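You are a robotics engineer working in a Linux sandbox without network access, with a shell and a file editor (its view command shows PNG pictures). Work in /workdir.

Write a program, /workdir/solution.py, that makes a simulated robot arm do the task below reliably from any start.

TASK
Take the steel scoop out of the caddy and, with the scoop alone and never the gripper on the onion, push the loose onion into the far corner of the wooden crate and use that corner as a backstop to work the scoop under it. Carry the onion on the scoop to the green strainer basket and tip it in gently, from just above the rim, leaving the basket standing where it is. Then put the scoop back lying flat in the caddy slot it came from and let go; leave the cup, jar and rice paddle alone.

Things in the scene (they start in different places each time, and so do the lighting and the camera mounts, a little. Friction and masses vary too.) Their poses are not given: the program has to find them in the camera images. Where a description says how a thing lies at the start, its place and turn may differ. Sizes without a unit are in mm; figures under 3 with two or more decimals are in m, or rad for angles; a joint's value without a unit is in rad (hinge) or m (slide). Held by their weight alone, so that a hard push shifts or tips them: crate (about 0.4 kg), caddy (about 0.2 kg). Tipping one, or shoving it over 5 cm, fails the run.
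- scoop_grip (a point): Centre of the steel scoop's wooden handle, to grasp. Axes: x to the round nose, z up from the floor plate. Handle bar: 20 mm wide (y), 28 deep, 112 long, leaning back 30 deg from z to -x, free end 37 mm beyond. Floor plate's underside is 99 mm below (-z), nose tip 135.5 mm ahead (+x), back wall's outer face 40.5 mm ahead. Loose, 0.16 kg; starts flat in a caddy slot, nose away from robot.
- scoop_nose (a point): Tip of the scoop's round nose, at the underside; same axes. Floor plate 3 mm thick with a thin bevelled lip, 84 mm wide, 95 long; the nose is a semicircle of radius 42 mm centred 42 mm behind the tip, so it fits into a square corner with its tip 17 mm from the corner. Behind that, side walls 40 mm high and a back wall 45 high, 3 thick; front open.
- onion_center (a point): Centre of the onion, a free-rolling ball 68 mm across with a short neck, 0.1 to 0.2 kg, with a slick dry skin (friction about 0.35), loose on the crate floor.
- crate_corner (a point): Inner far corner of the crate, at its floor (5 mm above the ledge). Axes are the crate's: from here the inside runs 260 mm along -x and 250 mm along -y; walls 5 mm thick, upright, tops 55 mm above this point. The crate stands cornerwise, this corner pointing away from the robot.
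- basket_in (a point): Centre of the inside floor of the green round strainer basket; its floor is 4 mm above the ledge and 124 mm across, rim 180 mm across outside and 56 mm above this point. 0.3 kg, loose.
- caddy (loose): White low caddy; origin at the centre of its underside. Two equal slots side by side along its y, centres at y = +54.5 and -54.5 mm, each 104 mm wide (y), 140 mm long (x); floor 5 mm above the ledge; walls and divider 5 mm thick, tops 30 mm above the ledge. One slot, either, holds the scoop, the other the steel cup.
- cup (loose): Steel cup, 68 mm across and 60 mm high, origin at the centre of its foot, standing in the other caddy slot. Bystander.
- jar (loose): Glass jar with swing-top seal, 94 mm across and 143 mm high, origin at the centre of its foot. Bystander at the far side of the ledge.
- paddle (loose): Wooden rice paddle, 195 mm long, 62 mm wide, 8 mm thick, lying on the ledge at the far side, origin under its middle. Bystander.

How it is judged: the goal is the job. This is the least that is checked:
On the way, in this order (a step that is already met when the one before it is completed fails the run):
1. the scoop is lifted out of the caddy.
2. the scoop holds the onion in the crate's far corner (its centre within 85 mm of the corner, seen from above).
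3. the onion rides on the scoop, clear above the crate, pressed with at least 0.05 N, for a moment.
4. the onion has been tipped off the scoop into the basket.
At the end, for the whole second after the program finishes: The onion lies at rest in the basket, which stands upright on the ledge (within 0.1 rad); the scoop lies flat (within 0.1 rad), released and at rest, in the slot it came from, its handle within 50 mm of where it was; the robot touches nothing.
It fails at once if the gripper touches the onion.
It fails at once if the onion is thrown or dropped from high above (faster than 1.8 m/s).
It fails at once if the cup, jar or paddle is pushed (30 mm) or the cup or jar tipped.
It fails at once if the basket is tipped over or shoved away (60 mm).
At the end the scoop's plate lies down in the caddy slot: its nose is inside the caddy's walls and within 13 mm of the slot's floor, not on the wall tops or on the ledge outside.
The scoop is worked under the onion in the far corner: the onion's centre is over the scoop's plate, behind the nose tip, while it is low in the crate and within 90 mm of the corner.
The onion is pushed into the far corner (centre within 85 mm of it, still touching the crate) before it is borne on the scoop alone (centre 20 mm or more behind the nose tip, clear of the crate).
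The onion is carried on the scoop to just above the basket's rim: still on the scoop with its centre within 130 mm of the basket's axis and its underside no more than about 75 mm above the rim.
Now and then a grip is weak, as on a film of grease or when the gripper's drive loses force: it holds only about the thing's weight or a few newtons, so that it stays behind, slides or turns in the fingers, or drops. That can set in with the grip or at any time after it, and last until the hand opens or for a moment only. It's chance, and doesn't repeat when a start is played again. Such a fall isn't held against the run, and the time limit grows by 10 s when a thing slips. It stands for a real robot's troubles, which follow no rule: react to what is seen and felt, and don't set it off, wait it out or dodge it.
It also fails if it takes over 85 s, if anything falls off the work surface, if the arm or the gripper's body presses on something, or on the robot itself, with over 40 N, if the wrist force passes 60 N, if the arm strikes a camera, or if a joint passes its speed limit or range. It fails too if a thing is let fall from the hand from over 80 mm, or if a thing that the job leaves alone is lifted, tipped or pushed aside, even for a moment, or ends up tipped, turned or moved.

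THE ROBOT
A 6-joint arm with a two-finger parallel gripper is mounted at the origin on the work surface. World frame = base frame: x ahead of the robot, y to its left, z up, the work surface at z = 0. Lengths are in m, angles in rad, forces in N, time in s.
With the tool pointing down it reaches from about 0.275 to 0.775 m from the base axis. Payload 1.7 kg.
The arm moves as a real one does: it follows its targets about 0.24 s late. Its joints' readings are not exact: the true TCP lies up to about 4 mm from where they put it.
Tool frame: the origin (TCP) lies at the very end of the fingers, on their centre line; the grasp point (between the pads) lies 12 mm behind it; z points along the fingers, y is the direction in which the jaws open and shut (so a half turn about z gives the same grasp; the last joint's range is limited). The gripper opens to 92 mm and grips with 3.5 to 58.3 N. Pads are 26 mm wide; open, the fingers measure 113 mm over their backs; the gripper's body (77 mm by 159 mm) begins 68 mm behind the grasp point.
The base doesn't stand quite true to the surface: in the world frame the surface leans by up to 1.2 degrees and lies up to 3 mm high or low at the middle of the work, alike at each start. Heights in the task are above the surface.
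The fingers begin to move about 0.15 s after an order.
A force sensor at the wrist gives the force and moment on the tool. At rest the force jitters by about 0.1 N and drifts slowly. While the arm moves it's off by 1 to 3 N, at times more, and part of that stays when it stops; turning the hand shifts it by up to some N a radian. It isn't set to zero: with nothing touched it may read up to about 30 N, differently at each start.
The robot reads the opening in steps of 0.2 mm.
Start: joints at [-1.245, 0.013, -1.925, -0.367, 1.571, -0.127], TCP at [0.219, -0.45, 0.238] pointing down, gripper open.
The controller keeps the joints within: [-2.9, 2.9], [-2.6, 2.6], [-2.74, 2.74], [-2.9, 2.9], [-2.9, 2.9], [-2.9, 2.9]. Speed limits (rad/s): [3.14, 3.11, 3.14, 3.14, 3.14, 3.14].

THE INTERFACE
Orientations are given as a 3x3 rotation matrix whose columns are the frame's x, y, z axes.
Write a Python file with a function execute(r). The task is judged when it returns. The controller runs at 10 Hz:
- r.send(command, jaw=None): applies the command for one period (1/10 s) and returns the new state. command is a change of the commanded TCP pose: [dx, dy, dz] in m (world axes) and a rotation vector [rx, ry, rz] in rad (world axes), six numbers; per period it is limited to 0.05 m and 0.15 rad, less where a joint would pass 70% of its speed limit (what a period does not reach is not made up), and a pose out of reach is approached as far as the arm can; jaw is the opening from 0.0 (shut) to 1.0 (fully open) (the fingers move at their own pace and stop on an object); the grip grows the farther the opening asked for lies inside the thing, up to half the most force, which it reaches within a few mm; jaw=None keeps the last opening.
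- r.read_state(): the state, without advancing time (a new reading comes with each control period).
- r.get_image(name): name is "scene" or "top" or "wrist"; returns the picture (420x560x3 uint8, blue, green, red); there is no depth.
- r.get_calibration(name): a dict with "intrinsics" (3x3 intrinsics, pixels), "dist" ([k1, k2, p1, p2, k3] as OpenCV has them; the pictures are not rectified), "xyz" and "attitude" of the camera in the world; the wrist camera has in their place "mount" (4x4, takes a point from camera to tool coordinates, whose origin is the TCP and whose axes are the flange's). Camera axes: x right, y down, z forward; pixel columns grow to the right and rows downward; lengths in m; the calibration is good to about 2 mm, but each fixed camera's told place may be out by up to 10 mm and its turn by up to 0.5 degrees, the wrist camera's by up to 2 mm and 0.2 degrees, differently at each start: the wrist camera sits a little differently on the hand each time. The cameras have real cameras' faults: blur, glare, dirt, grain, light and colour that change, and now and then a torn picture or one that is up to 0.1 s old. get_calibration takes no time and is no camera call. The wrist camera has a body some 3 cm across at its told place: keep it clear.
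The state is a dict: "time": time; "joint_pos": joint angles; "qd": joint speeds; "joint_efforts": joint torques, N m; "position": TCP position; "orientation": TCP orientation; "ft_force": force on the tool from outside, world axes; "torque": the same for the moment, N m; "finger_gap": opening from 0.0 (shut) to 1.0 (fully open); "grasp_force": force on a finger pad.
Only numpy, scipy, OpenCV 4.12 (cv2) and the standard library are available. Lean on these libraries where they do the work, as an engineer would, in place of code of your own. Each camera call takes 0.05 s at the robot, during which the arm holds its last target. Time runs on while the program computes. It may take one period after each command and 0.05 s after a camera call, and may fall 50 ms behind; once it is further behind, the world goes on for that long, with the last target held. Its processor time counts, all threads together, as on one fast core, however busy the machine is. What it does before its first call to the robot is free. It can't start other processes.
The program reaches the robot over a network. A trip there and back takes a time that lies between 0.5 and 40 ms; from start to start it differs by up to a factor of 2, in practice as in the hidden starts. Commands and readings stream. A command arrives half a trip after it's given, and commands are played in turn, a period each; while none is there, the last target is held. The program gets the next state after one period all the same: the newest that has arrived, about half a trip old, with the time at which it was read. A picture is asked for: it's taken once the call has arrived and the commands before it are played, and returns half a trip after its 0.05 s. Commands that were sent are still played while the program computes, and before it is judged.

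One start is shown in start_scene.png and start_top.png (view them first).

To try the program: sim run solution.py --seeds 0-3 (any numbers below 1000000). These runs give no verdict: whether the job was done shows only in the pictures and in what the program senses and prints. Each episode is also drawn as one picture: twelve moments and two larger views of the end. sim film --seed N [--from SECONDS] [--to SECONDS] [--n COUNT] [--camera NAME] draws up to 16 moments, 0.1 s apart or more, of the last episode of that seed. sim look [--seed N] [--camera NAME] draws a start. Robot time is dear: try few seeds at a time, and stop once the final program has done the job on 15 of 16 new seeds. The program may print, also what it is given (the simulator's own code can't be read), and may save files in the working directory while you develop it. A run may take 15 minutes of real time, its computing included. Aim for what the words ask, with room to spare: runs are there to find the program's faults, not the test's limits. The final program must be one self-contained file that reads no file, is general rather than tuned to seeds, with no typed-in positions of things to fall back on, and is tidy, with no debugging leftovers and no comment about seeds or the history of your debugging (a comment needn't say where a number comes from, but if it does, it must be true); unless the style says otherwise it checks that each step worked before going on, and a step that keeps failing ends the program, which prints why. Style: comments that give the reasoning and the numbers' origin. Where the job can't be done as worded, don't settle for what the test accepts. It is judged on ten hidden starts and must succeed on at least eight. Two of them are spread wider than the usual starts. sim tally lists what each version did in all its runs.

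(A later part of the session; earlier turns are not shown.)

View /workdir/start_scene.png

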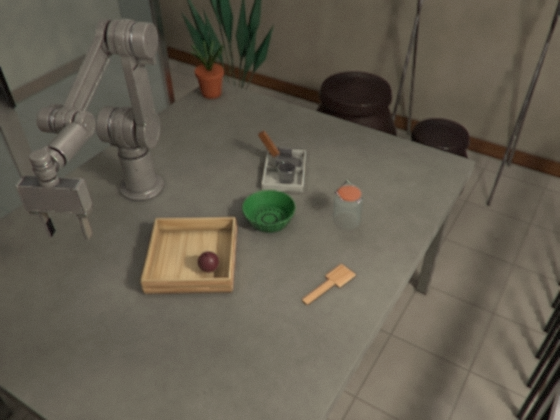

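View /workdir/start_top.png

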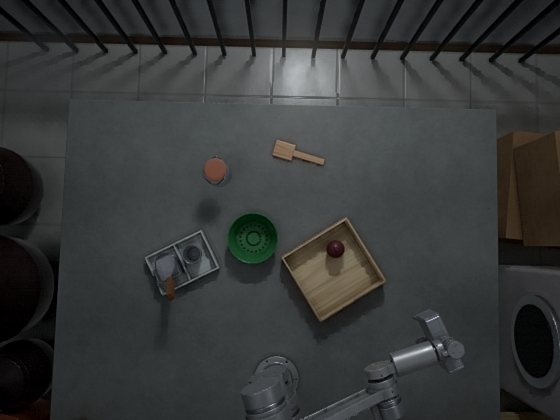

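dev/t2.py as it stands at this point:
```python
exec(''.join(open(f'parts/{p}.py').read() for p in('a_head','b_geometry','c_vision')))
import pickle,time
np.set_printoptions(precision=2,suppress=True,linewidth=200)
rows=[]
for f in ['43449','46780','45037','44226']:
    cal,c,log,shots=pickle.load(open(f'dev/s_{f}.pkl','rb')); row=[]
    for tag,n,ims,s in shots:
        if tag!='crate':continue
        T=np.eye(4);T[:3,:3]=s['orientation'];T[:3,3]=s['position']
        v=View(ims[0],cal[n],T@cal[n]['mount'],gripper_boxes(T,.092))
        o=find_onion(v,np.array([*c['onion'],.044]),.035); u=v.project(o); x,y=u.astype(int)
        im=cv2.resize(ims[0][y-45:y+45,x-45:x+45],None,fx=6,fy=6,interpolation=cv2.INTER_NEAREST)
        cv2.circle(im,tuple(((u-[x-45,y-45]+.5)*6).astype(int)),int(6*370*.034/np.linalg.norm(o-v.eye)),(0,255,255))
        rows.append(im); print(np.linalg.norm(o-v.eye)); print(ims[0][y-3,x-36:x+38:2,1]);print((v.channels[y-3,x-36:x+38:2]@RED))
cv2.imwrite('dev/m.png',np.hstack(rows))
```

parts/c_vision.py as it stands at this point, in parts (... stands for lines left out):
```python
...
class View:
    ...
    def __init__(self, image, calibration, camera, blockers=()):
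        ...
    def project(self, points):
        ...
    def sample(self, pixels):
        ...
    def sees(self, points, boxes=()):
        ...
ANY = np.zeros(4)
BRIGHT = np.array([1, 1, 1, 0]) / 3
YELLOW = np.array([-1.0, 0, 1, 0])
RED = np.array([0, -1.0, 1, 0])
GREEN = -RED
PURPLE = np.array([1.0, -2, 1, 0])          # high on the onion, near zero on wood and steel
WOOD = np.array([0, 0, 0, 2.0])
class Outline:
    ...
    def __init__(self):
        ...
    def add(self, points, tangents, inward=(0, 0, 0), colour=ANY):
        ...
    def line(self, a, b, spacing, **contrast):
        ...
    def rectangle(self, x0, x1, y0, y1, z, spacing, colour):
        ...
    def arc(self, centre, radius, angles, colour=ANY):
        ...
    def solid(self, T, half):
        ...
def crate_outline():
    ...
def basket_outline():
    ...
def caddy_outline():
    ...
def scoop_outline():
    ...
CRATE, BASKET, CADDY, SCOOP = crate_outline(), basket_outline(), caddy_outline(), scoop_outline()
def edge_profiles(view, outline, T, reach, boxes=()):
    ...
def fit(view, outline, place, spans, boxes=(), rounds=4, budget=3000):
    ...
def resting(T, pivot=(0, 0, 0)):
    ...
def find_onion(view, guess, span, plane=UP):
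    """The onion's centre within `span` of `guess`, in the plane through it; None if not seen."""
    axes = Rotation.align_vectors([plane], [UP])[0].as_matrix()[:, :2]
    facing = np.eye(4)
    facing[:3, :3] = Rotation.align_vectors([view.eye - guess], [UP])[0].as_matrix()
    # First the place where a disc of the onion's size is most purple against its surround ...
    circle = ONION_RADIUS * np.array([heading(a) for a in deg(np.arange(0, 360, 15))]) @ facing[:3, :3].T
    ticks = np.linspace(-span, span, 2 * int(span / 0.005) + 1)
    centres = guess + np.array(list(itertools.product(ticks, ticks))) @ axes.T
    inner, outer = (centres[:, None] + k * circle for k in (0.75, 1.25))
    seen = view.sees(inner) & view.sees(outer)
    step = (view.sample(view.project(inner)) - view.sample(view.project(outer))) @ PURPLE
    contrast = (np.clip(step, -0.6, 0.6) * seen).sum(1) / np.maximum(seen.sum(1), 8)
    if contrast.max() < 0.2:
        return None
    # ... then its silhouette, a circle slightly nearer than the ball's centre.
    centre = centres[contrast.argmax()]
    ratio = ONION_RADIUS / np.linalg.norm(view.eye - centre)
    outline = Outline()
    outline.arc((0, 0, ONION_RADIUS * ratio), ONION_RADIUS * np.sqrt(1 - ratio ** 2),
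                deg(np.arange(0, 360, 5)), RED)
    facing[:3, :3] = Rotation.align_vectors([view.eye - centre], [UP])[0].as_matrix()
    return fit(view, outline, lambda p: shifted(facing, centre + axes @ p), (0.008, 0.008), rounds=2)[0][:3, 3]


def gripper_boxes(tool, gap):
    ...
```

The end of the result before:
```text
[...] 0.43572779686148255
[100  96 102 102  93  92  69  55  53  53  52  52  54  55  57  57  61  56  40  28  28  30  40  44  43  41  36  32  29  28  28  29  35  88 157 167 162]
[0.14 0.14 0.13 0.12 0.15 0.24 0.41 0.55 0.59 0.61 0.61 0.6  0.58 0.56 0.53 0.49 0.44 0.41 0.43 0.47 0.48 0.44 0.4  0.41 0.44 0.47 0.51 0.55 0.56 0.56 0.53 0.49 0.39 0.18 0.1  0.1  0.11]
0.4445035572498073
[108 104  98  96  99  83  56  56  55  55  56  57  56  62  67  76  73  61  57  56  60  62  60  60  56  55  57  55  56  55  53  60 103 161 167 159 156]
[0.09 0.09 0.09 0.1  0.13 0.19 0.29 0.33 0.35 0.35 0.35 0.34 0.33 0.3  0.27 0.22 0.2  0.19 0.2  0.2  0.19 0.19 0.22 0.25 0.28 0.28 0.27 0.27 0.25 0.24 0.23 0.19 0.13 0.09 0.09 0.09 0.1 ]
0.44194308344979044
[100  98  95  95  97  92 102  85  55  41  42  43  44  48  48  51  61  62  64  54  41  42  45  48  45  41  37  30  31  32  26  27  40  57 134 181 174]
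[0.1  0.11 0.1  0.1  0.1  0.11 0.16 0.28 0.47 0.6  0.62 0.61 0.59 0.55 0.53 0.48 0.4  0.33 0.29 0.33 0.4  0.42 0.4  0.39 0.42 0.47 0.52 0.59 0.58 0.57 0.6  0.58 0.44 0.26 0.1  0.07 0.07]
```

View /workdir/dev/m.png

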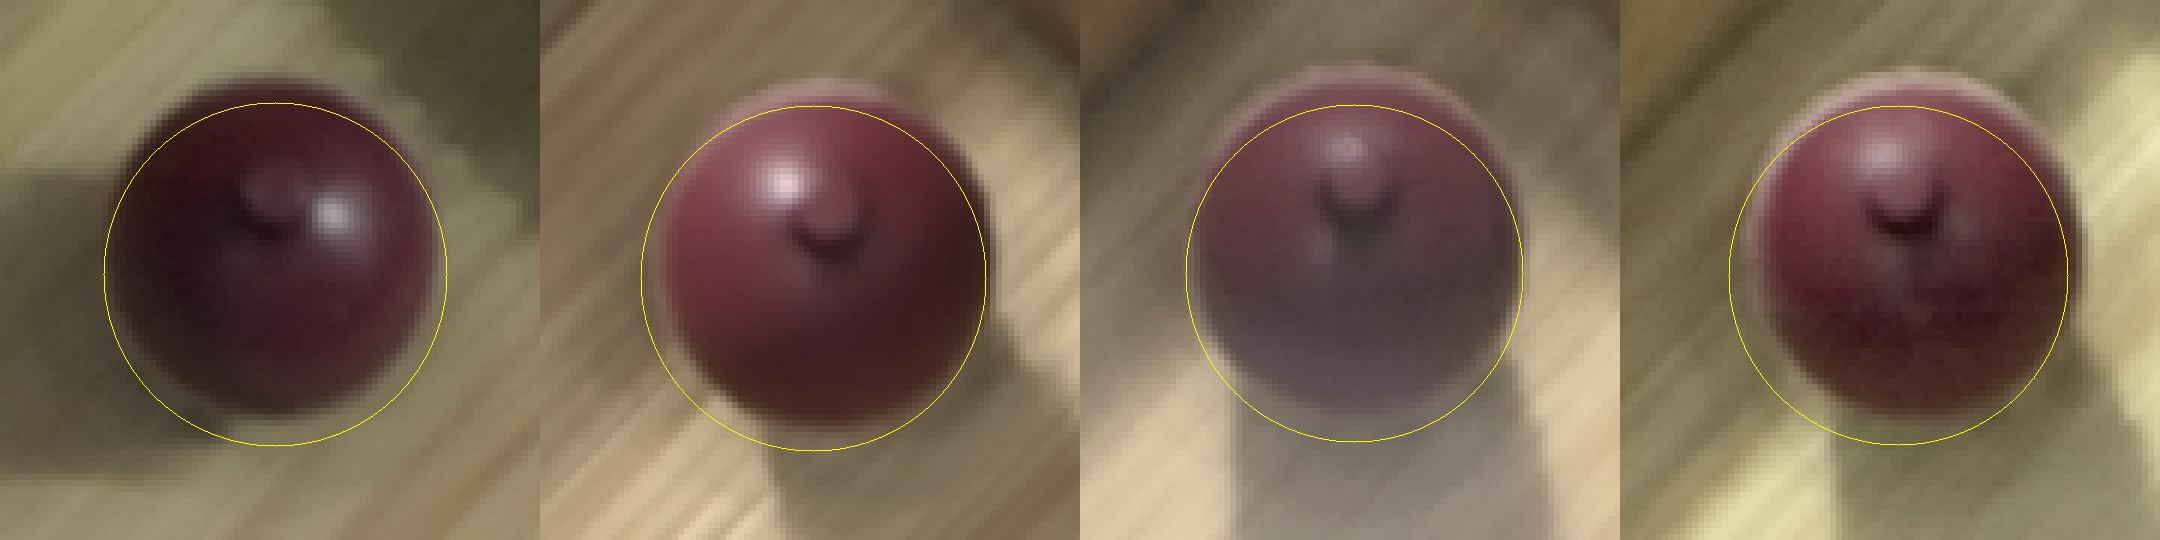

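```bash
cd /workdir; python3 - <<'E'
p='parts/c_vision.py'; s=open(p).read()
s=s.replace("for k in (0.75, 1.25))","for k in (0.85, 1.15))").replace("deg(np.arange(0, 360, 5)), RED)","deg(np.arange(0, 360, 5)), PURPLE)").replace("(0.008, 0.008), rounds=2)","(0.012, 0.012), rounds=2)").replace("contrast.max() < 0.2:","contrast.max() < 0.15:")
open(p,'w').write(s)
E
python3 dev/t2.py >/dev/null
cat > parts/d_overview.py <<'E'
# --------------------------------------------------------------------------
# Overview: rough places (to about 2 cm) from the top camera.
# --------------------------------------------------------------------------
class Plan:
    """The top picture resampled on a level grid over everything the arm can reach."""
    CELL = 0.004

    def __init__(self, view, height):
        x, y = np.meshgrid(np.arange(0.1, 0.9, self.CELL), np.arange(-0.75, 0.75, self.CELL), indexing="ij")
        self.points = np.dstack([x, y, np.full_like(x, height)])
        values = view.sample(view.project(self.points))
        self.values = values - np.median(values, axis=(0, 1))      # against the bare ledge
        ticks = self.CELL * np.arange(-55, 56)
        self.offsets = np.dstack(np.meshgrid(ticks, ticks, indexing="ij"))

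    def box_distance(self, half, yaw, centre=(0, 0)):
        """Signed distance of each template cell from a rectangle's border."""
        return (np.abs(self.offsets @ rot(yaw * UP)[:2, :2] - centre) - half).max(-1)

    def match(self, feature, inside, outside):
        """Score and place where `feature` is highest under one mask against the other."""
        kernel = (inside / inside.sum() - outside / outside.sum()).astype(np.float32)
        response = cv2.filter2D(feature.astype(np.float32), -1, kernel, borderType=cv2.BORDER_REPLICATE)
        peak = np.unravel_index(response.argmax(), response.shape)
        return response[peak], self.points[peak] * (1, 1, 0)


def overview(view):
    """Rough poses of the crate (far corner), basket and caddy, and the scoop's slot (+1 or -1).

    The least scores accepted are about half of those in dim or glaring pictures.
    """
    plan = Plan(view, CRATE_WALL)
    radius = np.linalg.norm(plan.offsets, axis=-1)
    score, basket = plan.match(np.clip(plan.values @ GREEN, 0, 0.25),
                               radius < BASKET_RADIUS, (radius > BASKET_RADIUS) & (radius < 0.11))
    require(score > 0.08, "the basket is not in the top picture")

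    wood, matches = np.clip(plan.values @ YELLOW, 0, 0.2), []
    for yaw in deg(np.arange(0, 90, 3)):
        d = plan.box_distance(0.132, yaw)
        matches.append((*plan.match(wood, (d < 0) & (d > -0.04), (d > 0.003) & (d < 0.025)), yaw))
    score, centre, yaw = max(matches, key=lambda m: m[0])
    require(score > 0.05, "the crate is not in the top picture")
    # Of the square's four turns, take the one whose diagonal points away from the robot.
    yaw = bearing(centre) - np.pi / 2 + (yaw - bearing(centre)) % (np.pi / 2)
    crate = pose(centre + FLOOR * UP, yaw) @ pose((CRATE_X / 2, CRATE_Y / 2, 0))

    # The caddy is about as grey as the ledge, but its wall tops are thin bright lines.
    plan = Plan(view, CADDY_WALL)
    bright = plan.values @ BRIGHT
    ridges, matches = np.clip(bright - cv2.GaussianBlur(bright, (0, 0), 2), -0.08, 0.08), []
    for yaw in deg(np.arange(-90, 90, 3)):
        d = np.min([abs(plan.box_distance((0.0725, SLOT_OFFSET), yaw, (0, y)))
                    for y in (SLOT_OFFSET, -SLOT_OFFSET)], axis=0)
        matches.append((*plan.match(ridges, np.exp(-(d / 0.004) ** 2), np.exp(-(d / 0.012) ** 2)), yaw))
    score, centre, yaw = max(matches, key=lambda m: m[0])
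    require(score > 0.025, "the caddy is not in the top picture")
    caddy = pose(centre, yaw)

    # The scoop's slot is the one that has a wooden handle above it.
    handle = np.array([[t * HANDLE_AXIS + (0, y, 0) for t in np.linspace(-0.04, 0.035, 8)]
                       for y in np.linspace(-0.01, 0.01, 5)])
    slot = max((1, -1), key=lambda side: (view.sample(view.project(
        apply(in_slot(caddy, side), handle))) @ YELLOW).mean())
    return crate, pose(basket + 0.004 * UP), caddy, slot


def in_slot(caddy, side):
    """The scoop's pose with its plate in the middle of a slot."""
    return caddy @ pose((-(NOSE[0] + HEEL[0]) / 2, side * SLOT_OFFSET, FLOOR - NOSE[2]))


E
cat > parts/e_arm.py <<'E'
# --------------------------------------------------------------------------
# The arm.
# --------------------------------------------------------------------------
# Link lengths, from a least-squares fit of reported TCP poses to joint angles.
SHOULDER, SIDESTEP, UPPER_ARM, FOREARM, WRIST_LINK, HAND = 0.2596, 0.0632, 0.3156, 0.3135, 0.1993, 0.2240
# The controller's joint limits less about 0.05 rad.
JOINT_RANGE = np.array([2.85, 2.55, 2.70, 2.85, 2.85, 2.85])


def joints(tool):
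    """Joint angles (elbow up, as at the start) for a tool pose; None if out of safe reach."""
    wrist = tool[:3, 3] - HAND * tool[:3, 2]
    if flat_norm(wrist) < 2 * SIDESTEP:
        return None
    q1 = bearing(wrist) - np.arcsin(SIDESTEP / flat_norm(wrist))
    turn = rot(-q1 * UP)
    pitch, roll, spin = Rotation.from_matrix(turn @ tool[:3, :3] * (1, -1, -1)).as_euler("YXZ")
    x, _, z = turn @ wrist - SHOULDER * UP - WRIST_LINK * np.array([np.cos(pitch), 0, -np.sin(pitch)])
    cosine = (x * x + z * z - UPPER_ARM ** 2 - FOREARM ** 2) / (2 * UPPER_ARM * FOREARM)
    # Joint 4's housing must clear the base column (about 35 and 55 mm in radius) and the crate.
    if abs(cosine) > 0.98 or (z < 0 and x < 0.125) or z + SHOULDER < 0.12:
        return None
    elbow = np.arccos(cosine)
    q2 = np.arctan2(x, z) - np.arctan2(FOREARM * np.sin(elbow), UPPER_ARM + FOREARM * cosine)
    q = np.array([q1, q2, -elbow, pitch + np.pi / 2 - q2 - elbow, roll + np.pi / 2, -spin])
    return q if (np.abs(q) < JOINT_RANGE).all() else None


def reachable(*tools):
    return all(joints(tool) is not None for tool in tools)


def path(start, end, pivot=(0, 0, 0), swing=False):
    """A function from 0..1 to poses: `pivot` (tool frame) goes straight, the tool turns evenly.

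    With `swing` the pivot goes round the base instead, never nearer than the
    nearer end, and drawn in from the far side of the ledge where the tall jar stands.
    """
    a, b = apply(start, pivot), apply(end, pivot)
    turn = rotvec(end[:3, :3] @ start[:3, :3].T)

    def at(u):
        point = a + u * (b - a)
        if swing:
            radius = max(flat_norm(point) - 0.06 * np.sin(np.pi * u), min(flat_norm(a), flat_norm(b), 0.58))
            point[:2] *= radius / flat_norm(point)
        T = np.eye(4)
        T[:3, :3] = rot(u * turn) @ start[:3, :3]
        T[:3, 3] = point - T[:3, :3] @ pivot
        return T
    return at


def passable(route):
    return reachable(*(route(u) for u in np.linspace(0, 1, 13)))


class Arm:
    """Keeps the commanded pose, moves smoothly, and takes pictures."""

    def __init__(self, robot):
        self.robot = robot
        self.state = robot.read_state()
        self.goal = self.tool()
        self.calibration = {name: robot.get_calibration(name) for name in ("top", "scene", "wrist")}
        self.watch = None                   # called after every period

    def tool(self):
        T = pose(self.state["position"])
        T[:3, :3] = self.state["orientation"]
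        return T

    def gap(self):
        return JAW_SPAN * self.state["finger_gap"]

    def step(self, target=None, gap=None):
        target = self.goal if target is None else target
        command = [*(target[:3, 3] - self.goal[:3, 3]), *rotvec(target[:3, :3] @ self.goal[:3, :3].T)]
        self.state = self.robot.send(command, None if gap is None else gap / JAW_SPAN)
        self.goal = target
        if self.watch:
            self.watch()

    def wait(self, periods, gap=None):
        for _ in range(periods):
            self.step(gap=gap)

    def settle(self):
        """Wait out the arm's lag."""
        for _ in range(8):
            self.step()
            if np.abs(self.state["qd"]).max() < 0.012:
                return

    def waypoints(self, route, speed=0.35, acceleration=1.2):
        """Poses, one per period, along a route with a smooth start and stop."""
        samples = [route(u) for u in np.linspace(0, 1, 13)]
        angles = [joints(T) for T in samples]
        require(all(q is not None for q in angles[1:]), "a move would leave the arm's safe reach")
        length = 12 * max(np.linalg.norm(b[:3, 3] - a[:3, 3]) for a, b in zip(samples, samples[1:]))
        turn = np.linalg.norm(rotvec(samples[-1][:3, :3] @ samples[0][:3, :3].T))
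        sweep = 12 * np.abs(np.diff([q for q in angles if q is not None], axis=0)).max()
        # A cosine ramp peaks at pi/2 times its mean speed.  1.1 rad/s for the tool and 1.7 for a
        # joint stay under the controller's limits, so no part of a command is ever dropped.
        duration = max(np.pi / 2 * max(length / speed, turn / 1.1, sweep / 1.7),
                       np.pi * np.sqrt(max(length, 0.15 * turn) / (2 * acceleration)))
        n = max(int(np.ceil(10 * duration)), 2)
        return [route(u) for u in (1 - np.cos(np.pi * np.arange(1, n + 1) / n)) / 2]

    def move(self, target, pivot=(0, 0, 0), swing=False, **limits):
        for T in self.waypoints(path(self.goal, target, pivot, swing), **limits):
            self.step(T)

    def force(self, periods=3):
        """The wrist force, averaged while standing still."""
        readings = []
        for _ in range(periods):
            self.step()
            readings.append(self.state["ft_force"])
        return np.mean(readings, axis=0)

    def look(self, name="wrist", frames=1):
        """A view; the median of three frames drops a torn one and lessens grain."""
        images = [self.robot.get_image(name) for _ in range(frames)]
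        image = images[0] if frames == 1 else np.sort(images, axis=0)[frames // 2]
        self.state = self.robot.read_state()
        calibration, tool = self.calibration[name], self.tool()
        if name == "wrist":
            return View(image, calibration, tool @ calibration["mount"], gripper_boxes(tool, self.gap()))
        camera = pose(calibration["xyz"])
        camera[:3, :3] = calibration["attitude"]
        return View(image, calibration, camera)

    def viewpoint(self, point, yaw, distance):
        """A tool pose from which the wrist camera has `point` in the clear part of its picture."""
        mount = np.asarray(self.calibration["wrist"]["mount"])
        for tilt in deg([17, 10, 25, 0, 35, -10]):
            tool = tool_frame((0, 0, 0), yaw, tilt)
            tool = shifted(tool, point - apply(tool @ mount, distance * np.array([0, -0.08, 1])))
            if passable(path(self.goal, tool, swing=True)):
                return tool
        raise Failure("no reachable viewpoint")


E
cat >> parts/a_head.py <<'E'

class Failure(Exception):
    """A step that cannot be done."""


def require(condition, reason):
    if not condition:
        raise Failure(reason)


E
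cat > dev/exp1.py <<'E'
def execute(r):
    arm=Arm(r); P=lambda *a: print('%.1f'%arm.state['time'],*a)
    crate,basket,caddy,slot=overview(arm.look('top',3))
    mid=(-CRATE_X/2,-CRATE_Y/2,0)
    diag=bearing(crate[:3,0])+np.pi/4
    arm.move(arm.viewpoint(apply(crate,mid)+.05*UP,diag,.43),swing=True); arm.settle()
    v=arm.look(frames=3); crate,sc=fit(v,CRATE,resting(crate,mid),(.03,.03,.015,.06),budget=7000)
    onion=find_onion(v,apply(crate,mid)+ONION_RADIUS*UP,.1); P('crate',crate[:3,3],sc,apply(np.linalg.inv(crate),onion))
    diag=bearing(crate[:3,0])+np.pi/4
    arm.move(arm.viewpoint(basket[:3,3]+.05*UP,bearing(basket[:3,3]),.36),swing=True); arm.settle()
    basket,sc=fit(arm.look(),BASKET,resting(basket),(.03,.03,.02)); P('basket',basket[:3,3],sc); basket[2,3]=.004
    S=in_slot(caddy,slot)
    pre=S@tool_frame(.085*HANDLE_AXIS,0,deg(25))
    arm.move(pre,swing=True); arm.settle(); v=arm.look(frames=3)
    caddy,sc=fit(v,CADDY,resting(caddy),(.025,.025,.012,.05),budget=15000)
    S,ss=fit(v,SCOOP,resting(in_slot(caddy,slot),(.07,0,0)),(.02,.01,.001,.12),budget=7000); P('scoop',S[:3,3],sc,ss)
    G=tool_frame(-.010*HANDLE_AXIS,0,deg(15))@pose((0,0,PAD_DEPTH))
    arm.step(gap=.06)
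    arm.move(S@G@pose((0,0,-.06)));arm.move(S@G,speed=.12);arm.settle()
    f0=arm.force();P('open',f0,arm.state['torque'])
    arm.wait(12,gap=0);P('closed',arm.gap(),arm.state['grasp_force'],arm.force()-f0,arm.state['torque'])
    held=np.linalg.inv(G)
    def inhand(tag):
        v=arm.look();T=arm.tool()
        X,sc=fit(v,SCOOP,lambda p:T@pose(p[:3]+[0,0,-PAD_DEPTH],0,p[3])@pose((0,0,PAD_DEPTH))@held,(.006,.004,.006,.1),budget=2500)
        H=np.linalg.inv(T)@X; D=np.linalg.inv(held)@H
        on=find_onion(v,apply(X,(.11,0,-.062)),.06,X[:3,2])
        P(tag,'inhand',D[:3,3],np.degrees(rotvec(D[:3,:3])[1]).round(2),'nose',apply(D,NOSE)-NOSE,round(sc,3),'onion',None if on is None else apply(np.linalg.inv(X),on)-NOSE,arm.state['ft_force']-f0)
        return H
    inhand('closed')
    home=arm.goal
    arm.move(shifted(arm.goal,.085*UP),speed=.15);arm.settle();inhand('lifted')
    nosep=apply(held,NOSE)
    C=pose(crate[:3,3],diag); o=apply(np.linalg.inv(C),onion)
    def at(x,y,z,p): return scoop_frame(apply(C,(x,y,z)),diag,deg(p))@G
    p0=next(p for p in range(15,45,3) if reachable(at(o[0]-.045,o[1],.005,p),at(o[0]-.045,o[1],.085,p)));P('p0',p0)
    arm.move(at(o[0]-.045,o[1],.085,p0),nosep,swing=True);arm.settle();inhand('over')
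    arm.move(at(o[0]-.045,o[1],.007,p0),nosep,speed=.1);arm.settle();inhand('down')
    x=x0=o[0]-.045;y=o[1];k=0
    while x<-.074:
        x=min(x+.004,-.074);u=(x-x0)/(-.074-x0);k+=1
        arm.step(at(x,o[1]*(1-u),.007,p0+(8-p0)*u))
        if k%5==0: inhand('push %.3f'%x)
    arm.settle();inhand('corner');f1=arm.force();t1=arm.state['torque'];z=.007
    while z>-.008:
        z-=.0005;arm.step(at(x,0,z,8));d=arm.state['ft_force']-f1;P('z',round(z,4),apply(np.linalg.inv(C)@arm.tool(),nosep)[2].round(4),d,(arm.state['torque']-t1)@C[:3,:3])
        if d[2]>2.5:break
    z=apply(np.linalg.inv(C)@arm.tool(),nosep)[2]-.0005
    arm.step(at(x,0,z,8));arm.settle();inhand('touched');P(arm.force()-f1)
    while x<-.021:
        x+=.0025;arm.step(at(x,0,z,8));P('x',round(x,4),(arm.state['ft_force']-f1)@C[:3,:3],(arm.state['torque']-t1)@C[:3,:3])
    arm.settle();inhand('under')
    arm.move(at(x,0,z+.002,0),nosep,speed=.05);arm.move(at(x-.002,0,z+.024,-12),nosep,speed=.05);arm.settle();inhand('back');arm.wait(3);inhand('back')
    arm.move(at(x-.02,0,.1,-12),nosep,speed=.12);arm.settle();inhand('up')
    b=basket[:3,3]
    for off in range(0,90,10):
        yaw=bearing(b)+deg(off); T=scoop_frame(b+(BASKET_RIM+.04)*UP-.012*heading(yaw),yaw,deg(-12))@G
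        if passable(path(arm.goal,T,nosep,True)):break
    P('off',off);arm.move(T,nosep,swing=True,speed=.25,acceleration=.6);arm.settle();inhand('basket')
    arm.move(scoop_frame(b+(BASKET_RIM+.012)*UP-.012*heading(yaw),yaw,0)@G,nosep,speed=.06)
    arm.move(scoop_frame(b+(BASKET_RIM-.018)*UP-.012*heading(yaw),yaw,deg(25))@G,nosep,speed=.04);arm.settle();inhand('tipped');arm.wait(5);inhand('tipped')
    arm.move(shifted(arm.goal,.06*UP),speed=.12)
    arm.move(shifted(home,.085*UP),nosep,swing=True);arm.settle();inhand('home')
    arm.move(shifted(home,.006*UP),speed=.12);arm.settle();f1=arm.force()
    for k in range(14):
        arm.step(shifted(arm.goal,-.0006*UP));P(k,arm.state['ft_force']-f1)
        if arm.state['ft_force'][2]-f1[2]>2:break
    arm.wait(8,gap=.06);arm.move(arm.goal@pose((0,0,-.09)),speed=.15);arm.settle();arm.look()
E
cat > dev/wrap.py <<'E'
import pickle as _pk, time as _tm, traceback as _tb
np.set_printoptions(precision=4,suppress=True,linewidth=160)
_execute=execute
class _Proxy:
    def __init__(s,r): s.r=r;s.log=[];s.shots=[];s.hook=None
    def send(s,c,jaw=None):
        if s.hook: jaw=s.hook(s,jaw)
        st=s.r.send(c,jaw); s.log.append((st,c,jaw)); return st
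    def read_state(s): return s.r.read_state()
    def get_calibration(s,n): return s.r.get_calibration(n)
    def get_image(s,n):
        im=s.r.get_image(n); s.shots.append((n,im,s.r.read_state())); return im
def execute(r):
    p=_Proxy(r); p.hook=globals().get('_HOOK')
    try: _execute(p)
    except Exception: print(_tb.format_exc())
    finally:
        cal={n:r.get_calibration(n) for n in('top','scene','wrist')}
        f='/workdir/dev/logs/%d_%d.pkl'%(cal['top']['xyz'][0]*1e5,_tm.time()%1e5)
        _pk.dump((cal,p.log,p.shots),open(f,'wb')); print('log',f)
E
mkdir -p dev/logs; cat parts/[a-e]_*.py dev/exp1.py dev/wrap.py > dev/run.py
python3 - <<'E'
exec(open('dev/run.py').read())
import pickle,time
cal,c,log,shots=pickle.load(open('dev/s_44226.pkl','rb'))
for s,p,R in log[::12]:
    T=pose(s['position']);T[:3,:3]=s['orientation'];q=joints(T);print(None if q is None else q-s['joint_pos'])
k=cal['top'];T=pose(k['xyz']);T[:3,:3]=k['attitude'];t=time.process_time();print(overview(View(shots[0][2][0],k,T)),c,time.process_time()-t)
E
```

View /workdir/dev/m.png

```text
[ 0.0001  0.0002  0.0001 -0.0001  0.      0.0001]
[ 0.0001  0.0003  0.0001 -0.0002 -0.      0.0001]
[ 0.0002  0.0003  0.     -0.0003 -0.      0.0001]
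[ 0.0001  0.0004  0.0001 -0.0003 -0.0001  0.0001]
[ 0.0001  0.0003  0.0002 -0.0001 -0.0001  0.0001]
[ 0.0001  0.0003  0.0002 -0.0001 -0.      0.0001]
[ 0.0001  0.0002  0.0002 -0.     -0.      0.0001]
(array([[ 0.3584,  0.9336,  0.    ,  0.5353],
       [-0.9336,  0.3584,  0.    , -0.2866],
       [ 0.    ,  0.    ,  1.    ,  0.005 ],
       [ 0.    ,  0.    ,  0.    ,  1.    ]]), array([[1.   , 0.   , 0.   , 0.536],
       [0.   , 1.   , 0.   , 0.158],
       [0.   , 0.   , 1.   , 0.004],
       [0.   , 0.   , 0.   , 1.   ]]), array([[ 0.9511, -0.309 ,  0.    ,  0.44  ],
       [ 0.309 ,  0.9511,  0.    ,  0.358 ],
       [ 0.    ,  0.    ,  1.    ,  0.    ],
       [ 0.    ,  0.    ,  0.    ,  1.    ]]), 1) {'basket': array([0.536, 0.156]), 'crate': array([ 0.372, -0.208]), 'cyaw': np.float64(0.3665191429188092), 'onion': array([ 0.44 , -0.212]), 'caddy': array([0.44 , 0.356]), 'dyaw': np.float64(0.3141592653589793), 'side': 1, 'scores': array([0.2176, 0.1237, 0.5584, 0.0517, 0.2944])} 0.472743742
```

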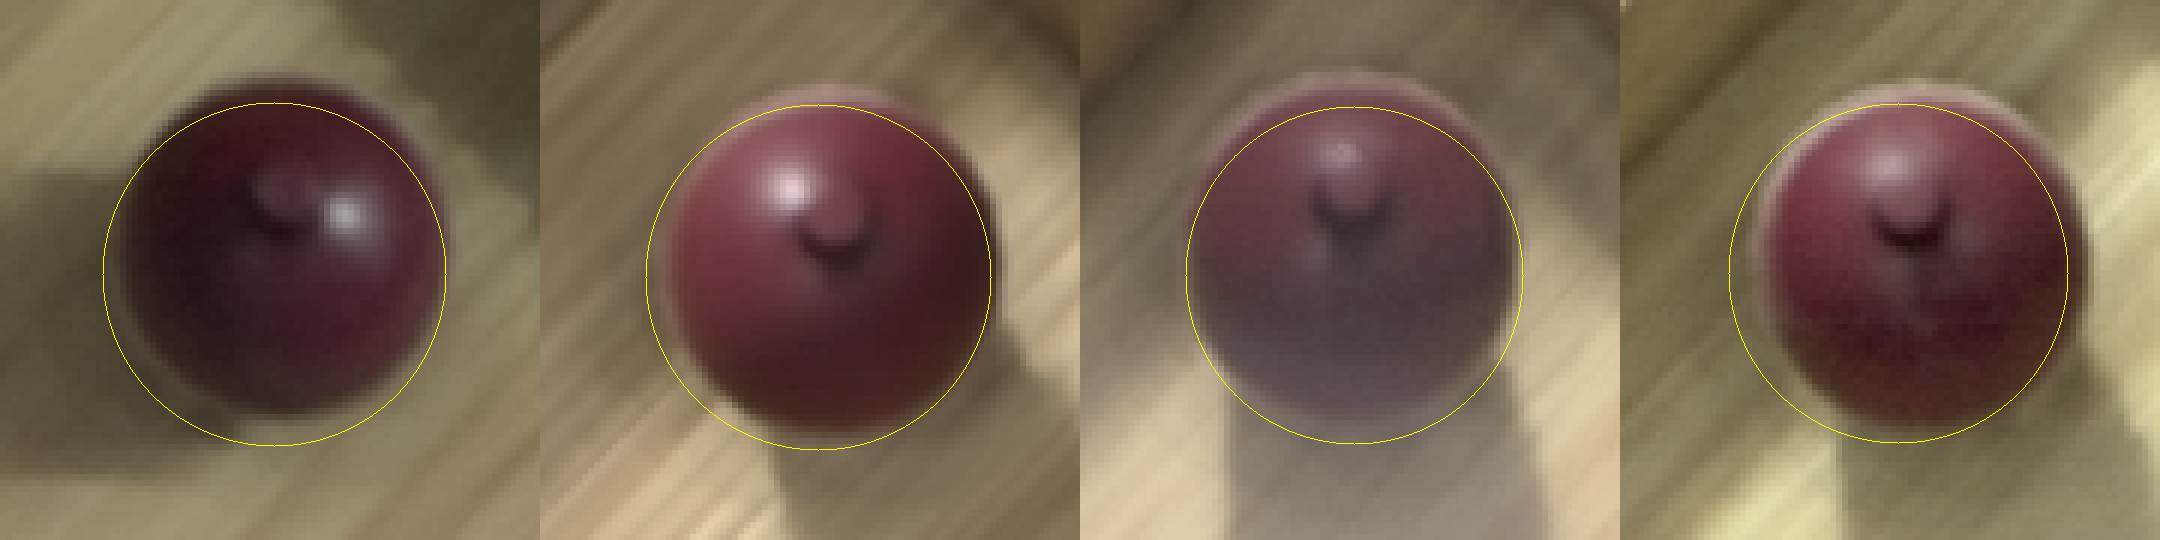

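```bash
cd /workdir; cat >> dev/t2.py <<'E'
ol=Outline();ol.arc((0,0,0),.034,deg(np.arange(0,360,30)),PURPLE)
pts,nr,tb=edge_profiles(v,ol,pose(o),12)
print(v.project(pts)-u,nr,(tb.argmax(1)-24)/2,tb.max(1))
_fit=fit
def fit(*a,**k):
    r=_fit(*a,**k);print(a[2](np.zeros(2))[:3,3]*1e3,r[0][:3,3]*1e3,r[1]);return r
find_onion(v,np.array([*c['onion'],.044]),.035)
E
python3 dev/t2.py | tail -28
```

```text
[0.09 0.09 0.09 0.11 0.16 0.26 0.33 0.35 0.36 0.35 0.36 0.34 0.32 0.29 0.25 0.21 0.2  0.19 0.19 0.2  0.19 0.21 0.25 0.27 0.29 0.28 0.28 0.27 0.26 0.25 0.23 0.17 0.1  0.08 0.09 0.1  0.1 ]
0.4427984536834558
[105 103  96  90  88  95 102  99  69  44  41  47  47  48  49  54  54  56  53  44  33  33  37  48  53  48  41  36  33  35  32  28  30  47  86 169 188]
[0.1  0.1  0.11 0.11 0.12 0.11 0.13 0.21 0.38 0.57 0.63 0.61 0.59 0.57 0.55 0.51 0.46 0.39 0.34 0.35 0.42 0.46 0.42 0.36 0.36 0.41 0.49 0.54 0.57 0.54 0.55 0.59 0.54 0.35 0.15 0.07 0.05]
[[-11.84 -26.41]
 [-23.65 -17.01]
 [-29.16  -3.03]
 [-26.86  11.81]
 [-17.34  23.51]
 [ -3.14  28.92]
 [ 11.9   26.55]
 [ 23.73  17.05]
 [ 29.16   3.01]
 [ 26.77 -11.8 ]
 [ 17.24 -23.41]
 [  3.11 -28.75]] [[ 0.4   0.92]
 [ 0.8   0.6 ]
 [ 0.99  0.11]
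 [ 0.91 -0.41]
 [ 0.59 -0.81]
 [ 0.1  -0.99]
 [-0.4  -0.91]
 [-0.81 -0.59]
 [-0.99 -0.1 ]
 [-0.91  0.41]
 [-0.58  0.81]
 [-0.1   0.99]] [ 2.5  6.   8.5 11.5  7.   5.   3.   8.5  0.  -0.5 -0.5  0. ] [0.38 0.43 0.4  0.34 0.31 0.3  0.28 0.29 0.35 0.43 0.42 0.35]
[ 440. -212.   44.] [ 440.  -205.5   44. ] 0.19099704921245575
```

```bash
cd /workdir; python3 - <<'E'
p='parts/c_vision.py'; s=open(p).read()
a=s.index("    ratio = ONION_RADIUS / np"); b=s.index("    facing[:3, :3] = Rotation.align_vectors([view.eye - centre]")
s=s[:a]+'''    distance = np.linalg.norm(view.eye - centre)
    ratio = ONION_RADIUS / distance
    radius = ONION_RADIUS * np.sqrt(1 - ratio ** 2)
    outline = Outline()
    # Colour is blurred more than brightness: its edge was measured about 3 pixels inside.
    for inset, colour in ((0.0, ANY), (min(3 * distance / view.K[0, 0], 0.004), PURPLE)):
        outline.arc((0, 0, ONION_RADIUS * ratio), radius - inset, deg(np.arange(0, 360, 6)), colour)
'''+s[b:]
open(p,'w').write(s)
E
python3 dev/t2.py >/dev/null; cat parts/[a-e]_*.py dev/exp1.py dev/wrap.py > dev/run.py; sim run dev/run.py --seeds 11
```

View /workdir/dev/m.png

```text
seed 11: ran (51.29 s, 0.72 s of it while the program computed)
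  peaks (forces smoothed over 0.04 s; joint_speed as a share of its limit): {'wrist_N': 10.61, 'joint_speed': 0.42}
  printed:
    3.3 crate [ 0.5447 -0.2791  0.011 ] 0.41951215267181396 [-0.1034 -0.0705  0.034 ]
    6.4 basket [ 0.5477  0.1547 -0.0091] 0.365918904542923
    8.8 scoop [0.3641 0.3823 0.0963] 0.3869876563549042 0.32593023777008057
    11.3 open [-4.9175  3.0319 -3.6769] [-0.0851  0.1587  0.0458]
    12.8 closed 0.019981031107243856 28.988630175590515 [-0.2208 -0.0781  0.5822] [-0.1786  0.1579  0.0453]
    12.9 closed inhand [ 0.0007 -0.0003  0.0007] 0.72 nose [-0.0005 -0.0003 -0.0009] 0.314 onion None [-0.2752 -0.0154  0.6774]
    14.4 lifted inhand [ 0.0008 -0.0002  0.0036] 1.19 nose [-0.0013 -0.0002  0.0008] 0.302 onion None [-0.1645  0.3728 -1.6876]
    14.4 p0 15
    18.1 over inhand [0.0013 0.     0.0006] 0.72 nose [ 0.      0.     -0.0011] 0.344 onion [0.0254 0.0066 0.037 ] [-0.0027  0.1455 -1.6649]
    20.0 down inhand [ 0.0014  0.     -0.0019] 0.48 nose [ 0.0005  0.     -0.0031] 0.329 onion [0.0399 0.0009 0.037 ] [-0.0909 -0.2672 -1.6149]
    20.5 push -0.148 inhand [ 0.0009  0.0002 -0.0013] 0.48 nose [ 0.0001  0.0002 -0.0024] 0.323 onion [0.0308 0.0033 0.037 ] [-0.2856  0.127  -1.8541]
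    21.1 push -0.128 inhand [ 0.0015 -0.     -0.0024] 0.48 nose [ 0.0007 -0.     -0.0035] 0.317 onion [0.0235 0.0092 0.037 ] [-0.2044  0.3085 -2.0246]
    21.7 push -0.108 inhand [ 0.0014  0.0002 -0.0009] 0.72 nose [ 0.0002  0.0002 -0.0026] 0.322 onion [0.019  0.0132 0.037 ] [-0.7965  0.6938 -1.7273]
    22.2 push -0.088 inhand [ 0.0017  0.0003 -0.0008] 0.95 nose [ 0.      0.0003 -0.003 ] 0.32 onion [0.0173 0.0191 0.037 ] [-1.0481 -0.2119 -1.9975]
    23.1 corner inhand [0.0017 0.0002 0.0002] 0.95 nose [-0.      0.0002 -0.002 ] 0.342 onion [ 0.0227 -0.0007  0.037 ] [-0.1148 -0.0401 -1.6621]
    23.5 z 0.0065 0.0077 [ 0.0398  0.0199 -0.1275] [ 0.0091  0.0057 -0.0081]
    23.6 z 0.006 0.0077 [-0.0388  0.1024  0.0754] [ 0.0001 -0.0111 -0.0108]
    23.7 z 0.0055 0.0075 [-0.0569  0.3358 -0.0269] [0.0024 0.0125 0.0018]
    23.8 z 0.005 0.0072 [-0.2541  0.3242  0.0039] [-0.001  -0.0019  0.0072]
    23.9 z 0.0045 0.0069 [0.0075 0.0593 0.1568] [ 0.0148 -0.0026 -0.0052]
    24.0 z 0.004 0.0066 [-0.1058  0.2919 -0.2055] [-0.0052 -0.011  -0.0095]
    24.1 z 0.0035 0.0063 [ 0.1042  0.3259 -0.0018] [ 0.0063  0.0116 -0.0103]
    24.2 z 0.003 0.0059 [ 0.0379  0.1107 -0.162 ] [-0.0046 -0.0193 -0.006 ]
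    24.3 z 0.0025 0.005 [-0.2284  0.0331 -0.0195] [ 0.0042 -0.0066 -0.0046]
    24.4 z 0.002 0.0042 [ 0.0158  0.4069 -0.096 ] [ 0.0211 -0.0068 -0.0196]
    24.5 z 0.0015 0.0035 [0.0565 0.5312 0.494 ] [ 0.0068 -0.0124  0.0002]
    24.6 z 0.001 0.003 [0.1951 0.1723 0.2029] [ 0.0054 -0.0111 -0.0182]
    24.7 z 0.0005 0.0024 [-0.4129 -0.0448  0.0952] [ 0.0098 -0.007  -0.004 ]
    24.8 z -0.0 0.0019 [-0.2136 -0.1247  0.2334] [-0.0032 -0.0098 -0.0243]
    24.9 z -0.0005 0.0014 [-0.0989  0.0047 -0.0669] [ 0.0083 -0.0007 -0.0014]
    25.0 z -0.001 0.0009 [-0.2622 -0.0533  0.0265] [-0.0038 -0.0038 -0.0126]
    25.1 z -0.0015 0.0004 [ 0.1172 -0.1774 -0.2074] [ 0.0031 -0.0049 -0.0003]
    25.2 z -0.002 -0.0001 [ 0.2603 -0.2491 -0.1189] [-0.0086 -0.0094 -0.0155]
    25.3 z -0.0025 -0.0006 [-0.0566 -0.3589 -0.1064] [ 0.0159 -0.0043 -0.0156]
    25.4 z -0.003 -0.0011 [-0.1803 -0.5331 -0.0923] [ 0.0088 -0.0137 -0.0276]
    25.5 z -0.0035 -0.0016 [-0.3547 -0.3782  0.1035] [-0.0047  0.0049 -0.0116]
    25.6 z -0.004 -0.0021 [ 0.0529 -0.1469  0.1647] [ 0.0075 -0.0028 -0.0182]
    25.7 z -0.0045 -0.0026 [0.1381 0.2841 0.1948] [-0.0011 -0.0115  0.011 ]
    25.8 z -0.005 -0.0031 [0.4089 0.0973 0.4263] [ 0.0023 -0.0181 -0.0082]
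    25.9 z -0.0055 -0.0036 [-0.056  -0.0701  0.1963] [-0.0158 -0.0195 -0.0113]
    26.0 z -0.006 -0.0041 [-0.0807 -0.14    0.3339] [ 0.0037 -0.0275 -0.0085]
    26.1 z -0.0065 -0.0046 [0.0848 0.1236 0.284 ] [ 0.0006 -0.0084 -0.0092]
    26.2 z -0.007 -0.0051 [ 0.2538 -0.1396  0.3257] [-0.013  -0.016   0.0006]
    26.3 z -0.0075 -0.0056 [-0.1095 -0.2937  0.2516] [-0.004  -0.0088 -0.0032]
    26.4 z -0.008 -0.0061 [-0.0997 -0.2291  0.1651] [ 0.0063 -0.0056 -0.0059]
    26.7 touched inhand [0.0022 0.     0.0004] 1.19 nose [ 0.0001  0.     -0.0024] 0.338 onion [0.0229 0.0004 0.037 ] [-0.1726 -0.0124 -1.4597]
    27.0 [0.1329 0.0515 0.242 ]
    27.1 x -0.0715 [ 0.1577 -0.0804 -0.0216] [ 0.0028 -0.0171 -0.015 ]
    27.2 x -0.069 [-0.1862  0.1938 -0.0606] [ 0.0093 -0.0167 -0.0079]
    27.3 x -0.0665 [ 0.1032  0.3156 -0.178 ] [0.011  0.013  0.0087]
    27.4 x -0.064 [ 0.2261 -0.3169 -0.2762] [ 0.0007 -0.0168 -0.0089]
    27.5 x -0.0615 [-0.3703  0.0947 -0.3626] [-0.0064 -0.0048 -0.0069]
    27.6 x -0.059 [-0.2261 -0.5055 -1.0652] [-0.0106  0.0084  0.0007]
    27.7 x -0.0565 [-0.0893 -0.55   -0.0956] [ 0.0049 -0.0165  0.0062]
    27.8 x -0.054 [-0.2871  0.2314  0.4717] [-0.0075  0.0072 -0.0088]
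    27.9 x -0.0515 [0.4842 0.4353 0.433 ] [-0.0115  0.0402 -0.0072]
    28.0 x -0.049 [-1.103  -0.001  -0.8238] [ 0.0101  0.21   -0.0156]
    28.1 x -0.0465 [-2.5216 -0.0652  1.1551] [-0.0213  0.53   -0.0179]
    28.2 x -0.044 [-2.1371  0.1237 -0.2219] [-0.0331  0.6393 -0.0168]
    28.3 x -0.0415 [-2.2861  0.1781 -0.6568] [-0.0048  0.629  -0.0131]
    28.4 x -0.039 [-1.9398  0.2165 -1.4582] [ 0.0026  0.6521 -0.004 ]
    28.5 x -0.0365 [-2.3498  0.2205 -2.0099] [-0.0295  0.6703 -0.0051]
    28.6 x -0.034 [-2.1646  0.1469 -1.8449] [-0.0077  0.6678  0.006 ]
    28.7 x -0.0315 [-1.6918 -0.0442 -2.2163] [-0.0068  0.6889 -0.0072]
    28.8 x -0.029 [-1.5013  0.1376 -2.2637] [-0.0127  0.6827 -0.0015]
    28.9 x -0.0265 [-0.7585 -0.1928 -2.2482] [-0.0022  0.6927 -0.0034]
    29.0 x -0.024 [-0.4329  0.3231 -2.2849] [-0.0203  0.6703 -0.011 ]
    29.1 x -0.0215 [-1.2368  0.6236 -2.4783] [ 0.0085  0.6748 -0.0088]
    29.2 x -0.019 [-1.6278  0.7632 -2.8038] [ 0.001   0.6855 -0.0199]
    29.6 under inhand [ 0.0012 -0.0002  0.0011] 0.95 nose [-0.0005 -0.0002 -0.0011] 0.312 onion [0.0034 0.0005 0.037 ] [-1.2921  0.6708 -4.013 ]
    31.7 back inhand [ 0.0023 -0.0002  0.0021] 5.97 nose [-0.0087 -0.0002 -0.0114] 0.316 onion [ 0.018  -0.0027  0.037 ] [-0.9282  0.7877 -3.3129]
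    32.1 back inhand [ 0.0018 -0.0002  0.002 ] 5.73 nose [-0.0088 -0.0002 -0.011 ] 0.314 onion [ 0.0184 -0.0021  0.037 ] [-0.6536  0.6496 -3.1145]
    33.9 up inhand [ 0.0009 -0.0003  0.0028] 5.01 nose [-0.0083 -0.0003 -0.0087] 0.404 onion [ 0.0188 -0.0027  0.037 ] [-0.0448  0.2652 -1.6905]
    33.9 off 60
    37.0 basket inhand [ 0.0007 -0.0012  0.0017] 5.25 nose [-0.0089 -0.0012 -0.0103] 0.358 onion [-0.0518 -0.0007  0.037 ] [-0.281  -0.2284 -2.0301]
    40.2 tipped inhand [-0.0005 -0.0008  0.0011] 4.54 nose [-0.0088 -0.0008 -0.0093] 0.282 onion [ 0.0163 -0.0178  0.037 ] [-0.1322  0.323  -1.6048]
    40.7 tipped inhand [-0.0005 -0.0008  0.0011] 4.54 nose [-0.0088 -0.0008 -0.0093] 0.28 onion [ 0.0165 -0.0175  0.037 ] [-0.1047  0.4897 -1.7124]
    44.5 home inhand [-0.0034 -0.0005 -0.0022] 0.72 nose [-0.0047 -0.0005 -0.0039] 0.302 onion None [-0.3324 -0.1692 -1.5069]
    46.5 0 [-0.1373 -0.1976  0.0153]
    46.6 1 [ 0.0797 -0.1131  0.0878]
    46.7 2 [ 0.3083 -0.3743  0.1009]
    46.8 3 [-0.1548 -0.1591 -0.1124]
    46.9 4 [-0.4859 -0.0609 -0.0064]
    47.0 5 [-0.1289 -0.3512  0.067 ]
    47.1 6 [-0.0654 -0.0968  0.2126]
    47.2 7 [ 0.3366  0.1011 -0.4093]
    47.3 8 [-0.0789 -0.093  -0.0052]
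    47.4 9 [-0.3617 -0.2215  0.2437]
    47.5 10 [-0.4221  0.6769  0.6246]
    47.6 11 [-0.7561  0.4045  3.0555]
    log /workdir/dev/logs/44226_18766.pkl
seed 11 drawn, picture: /workdir/pics/film_6_11.png
1 run
```

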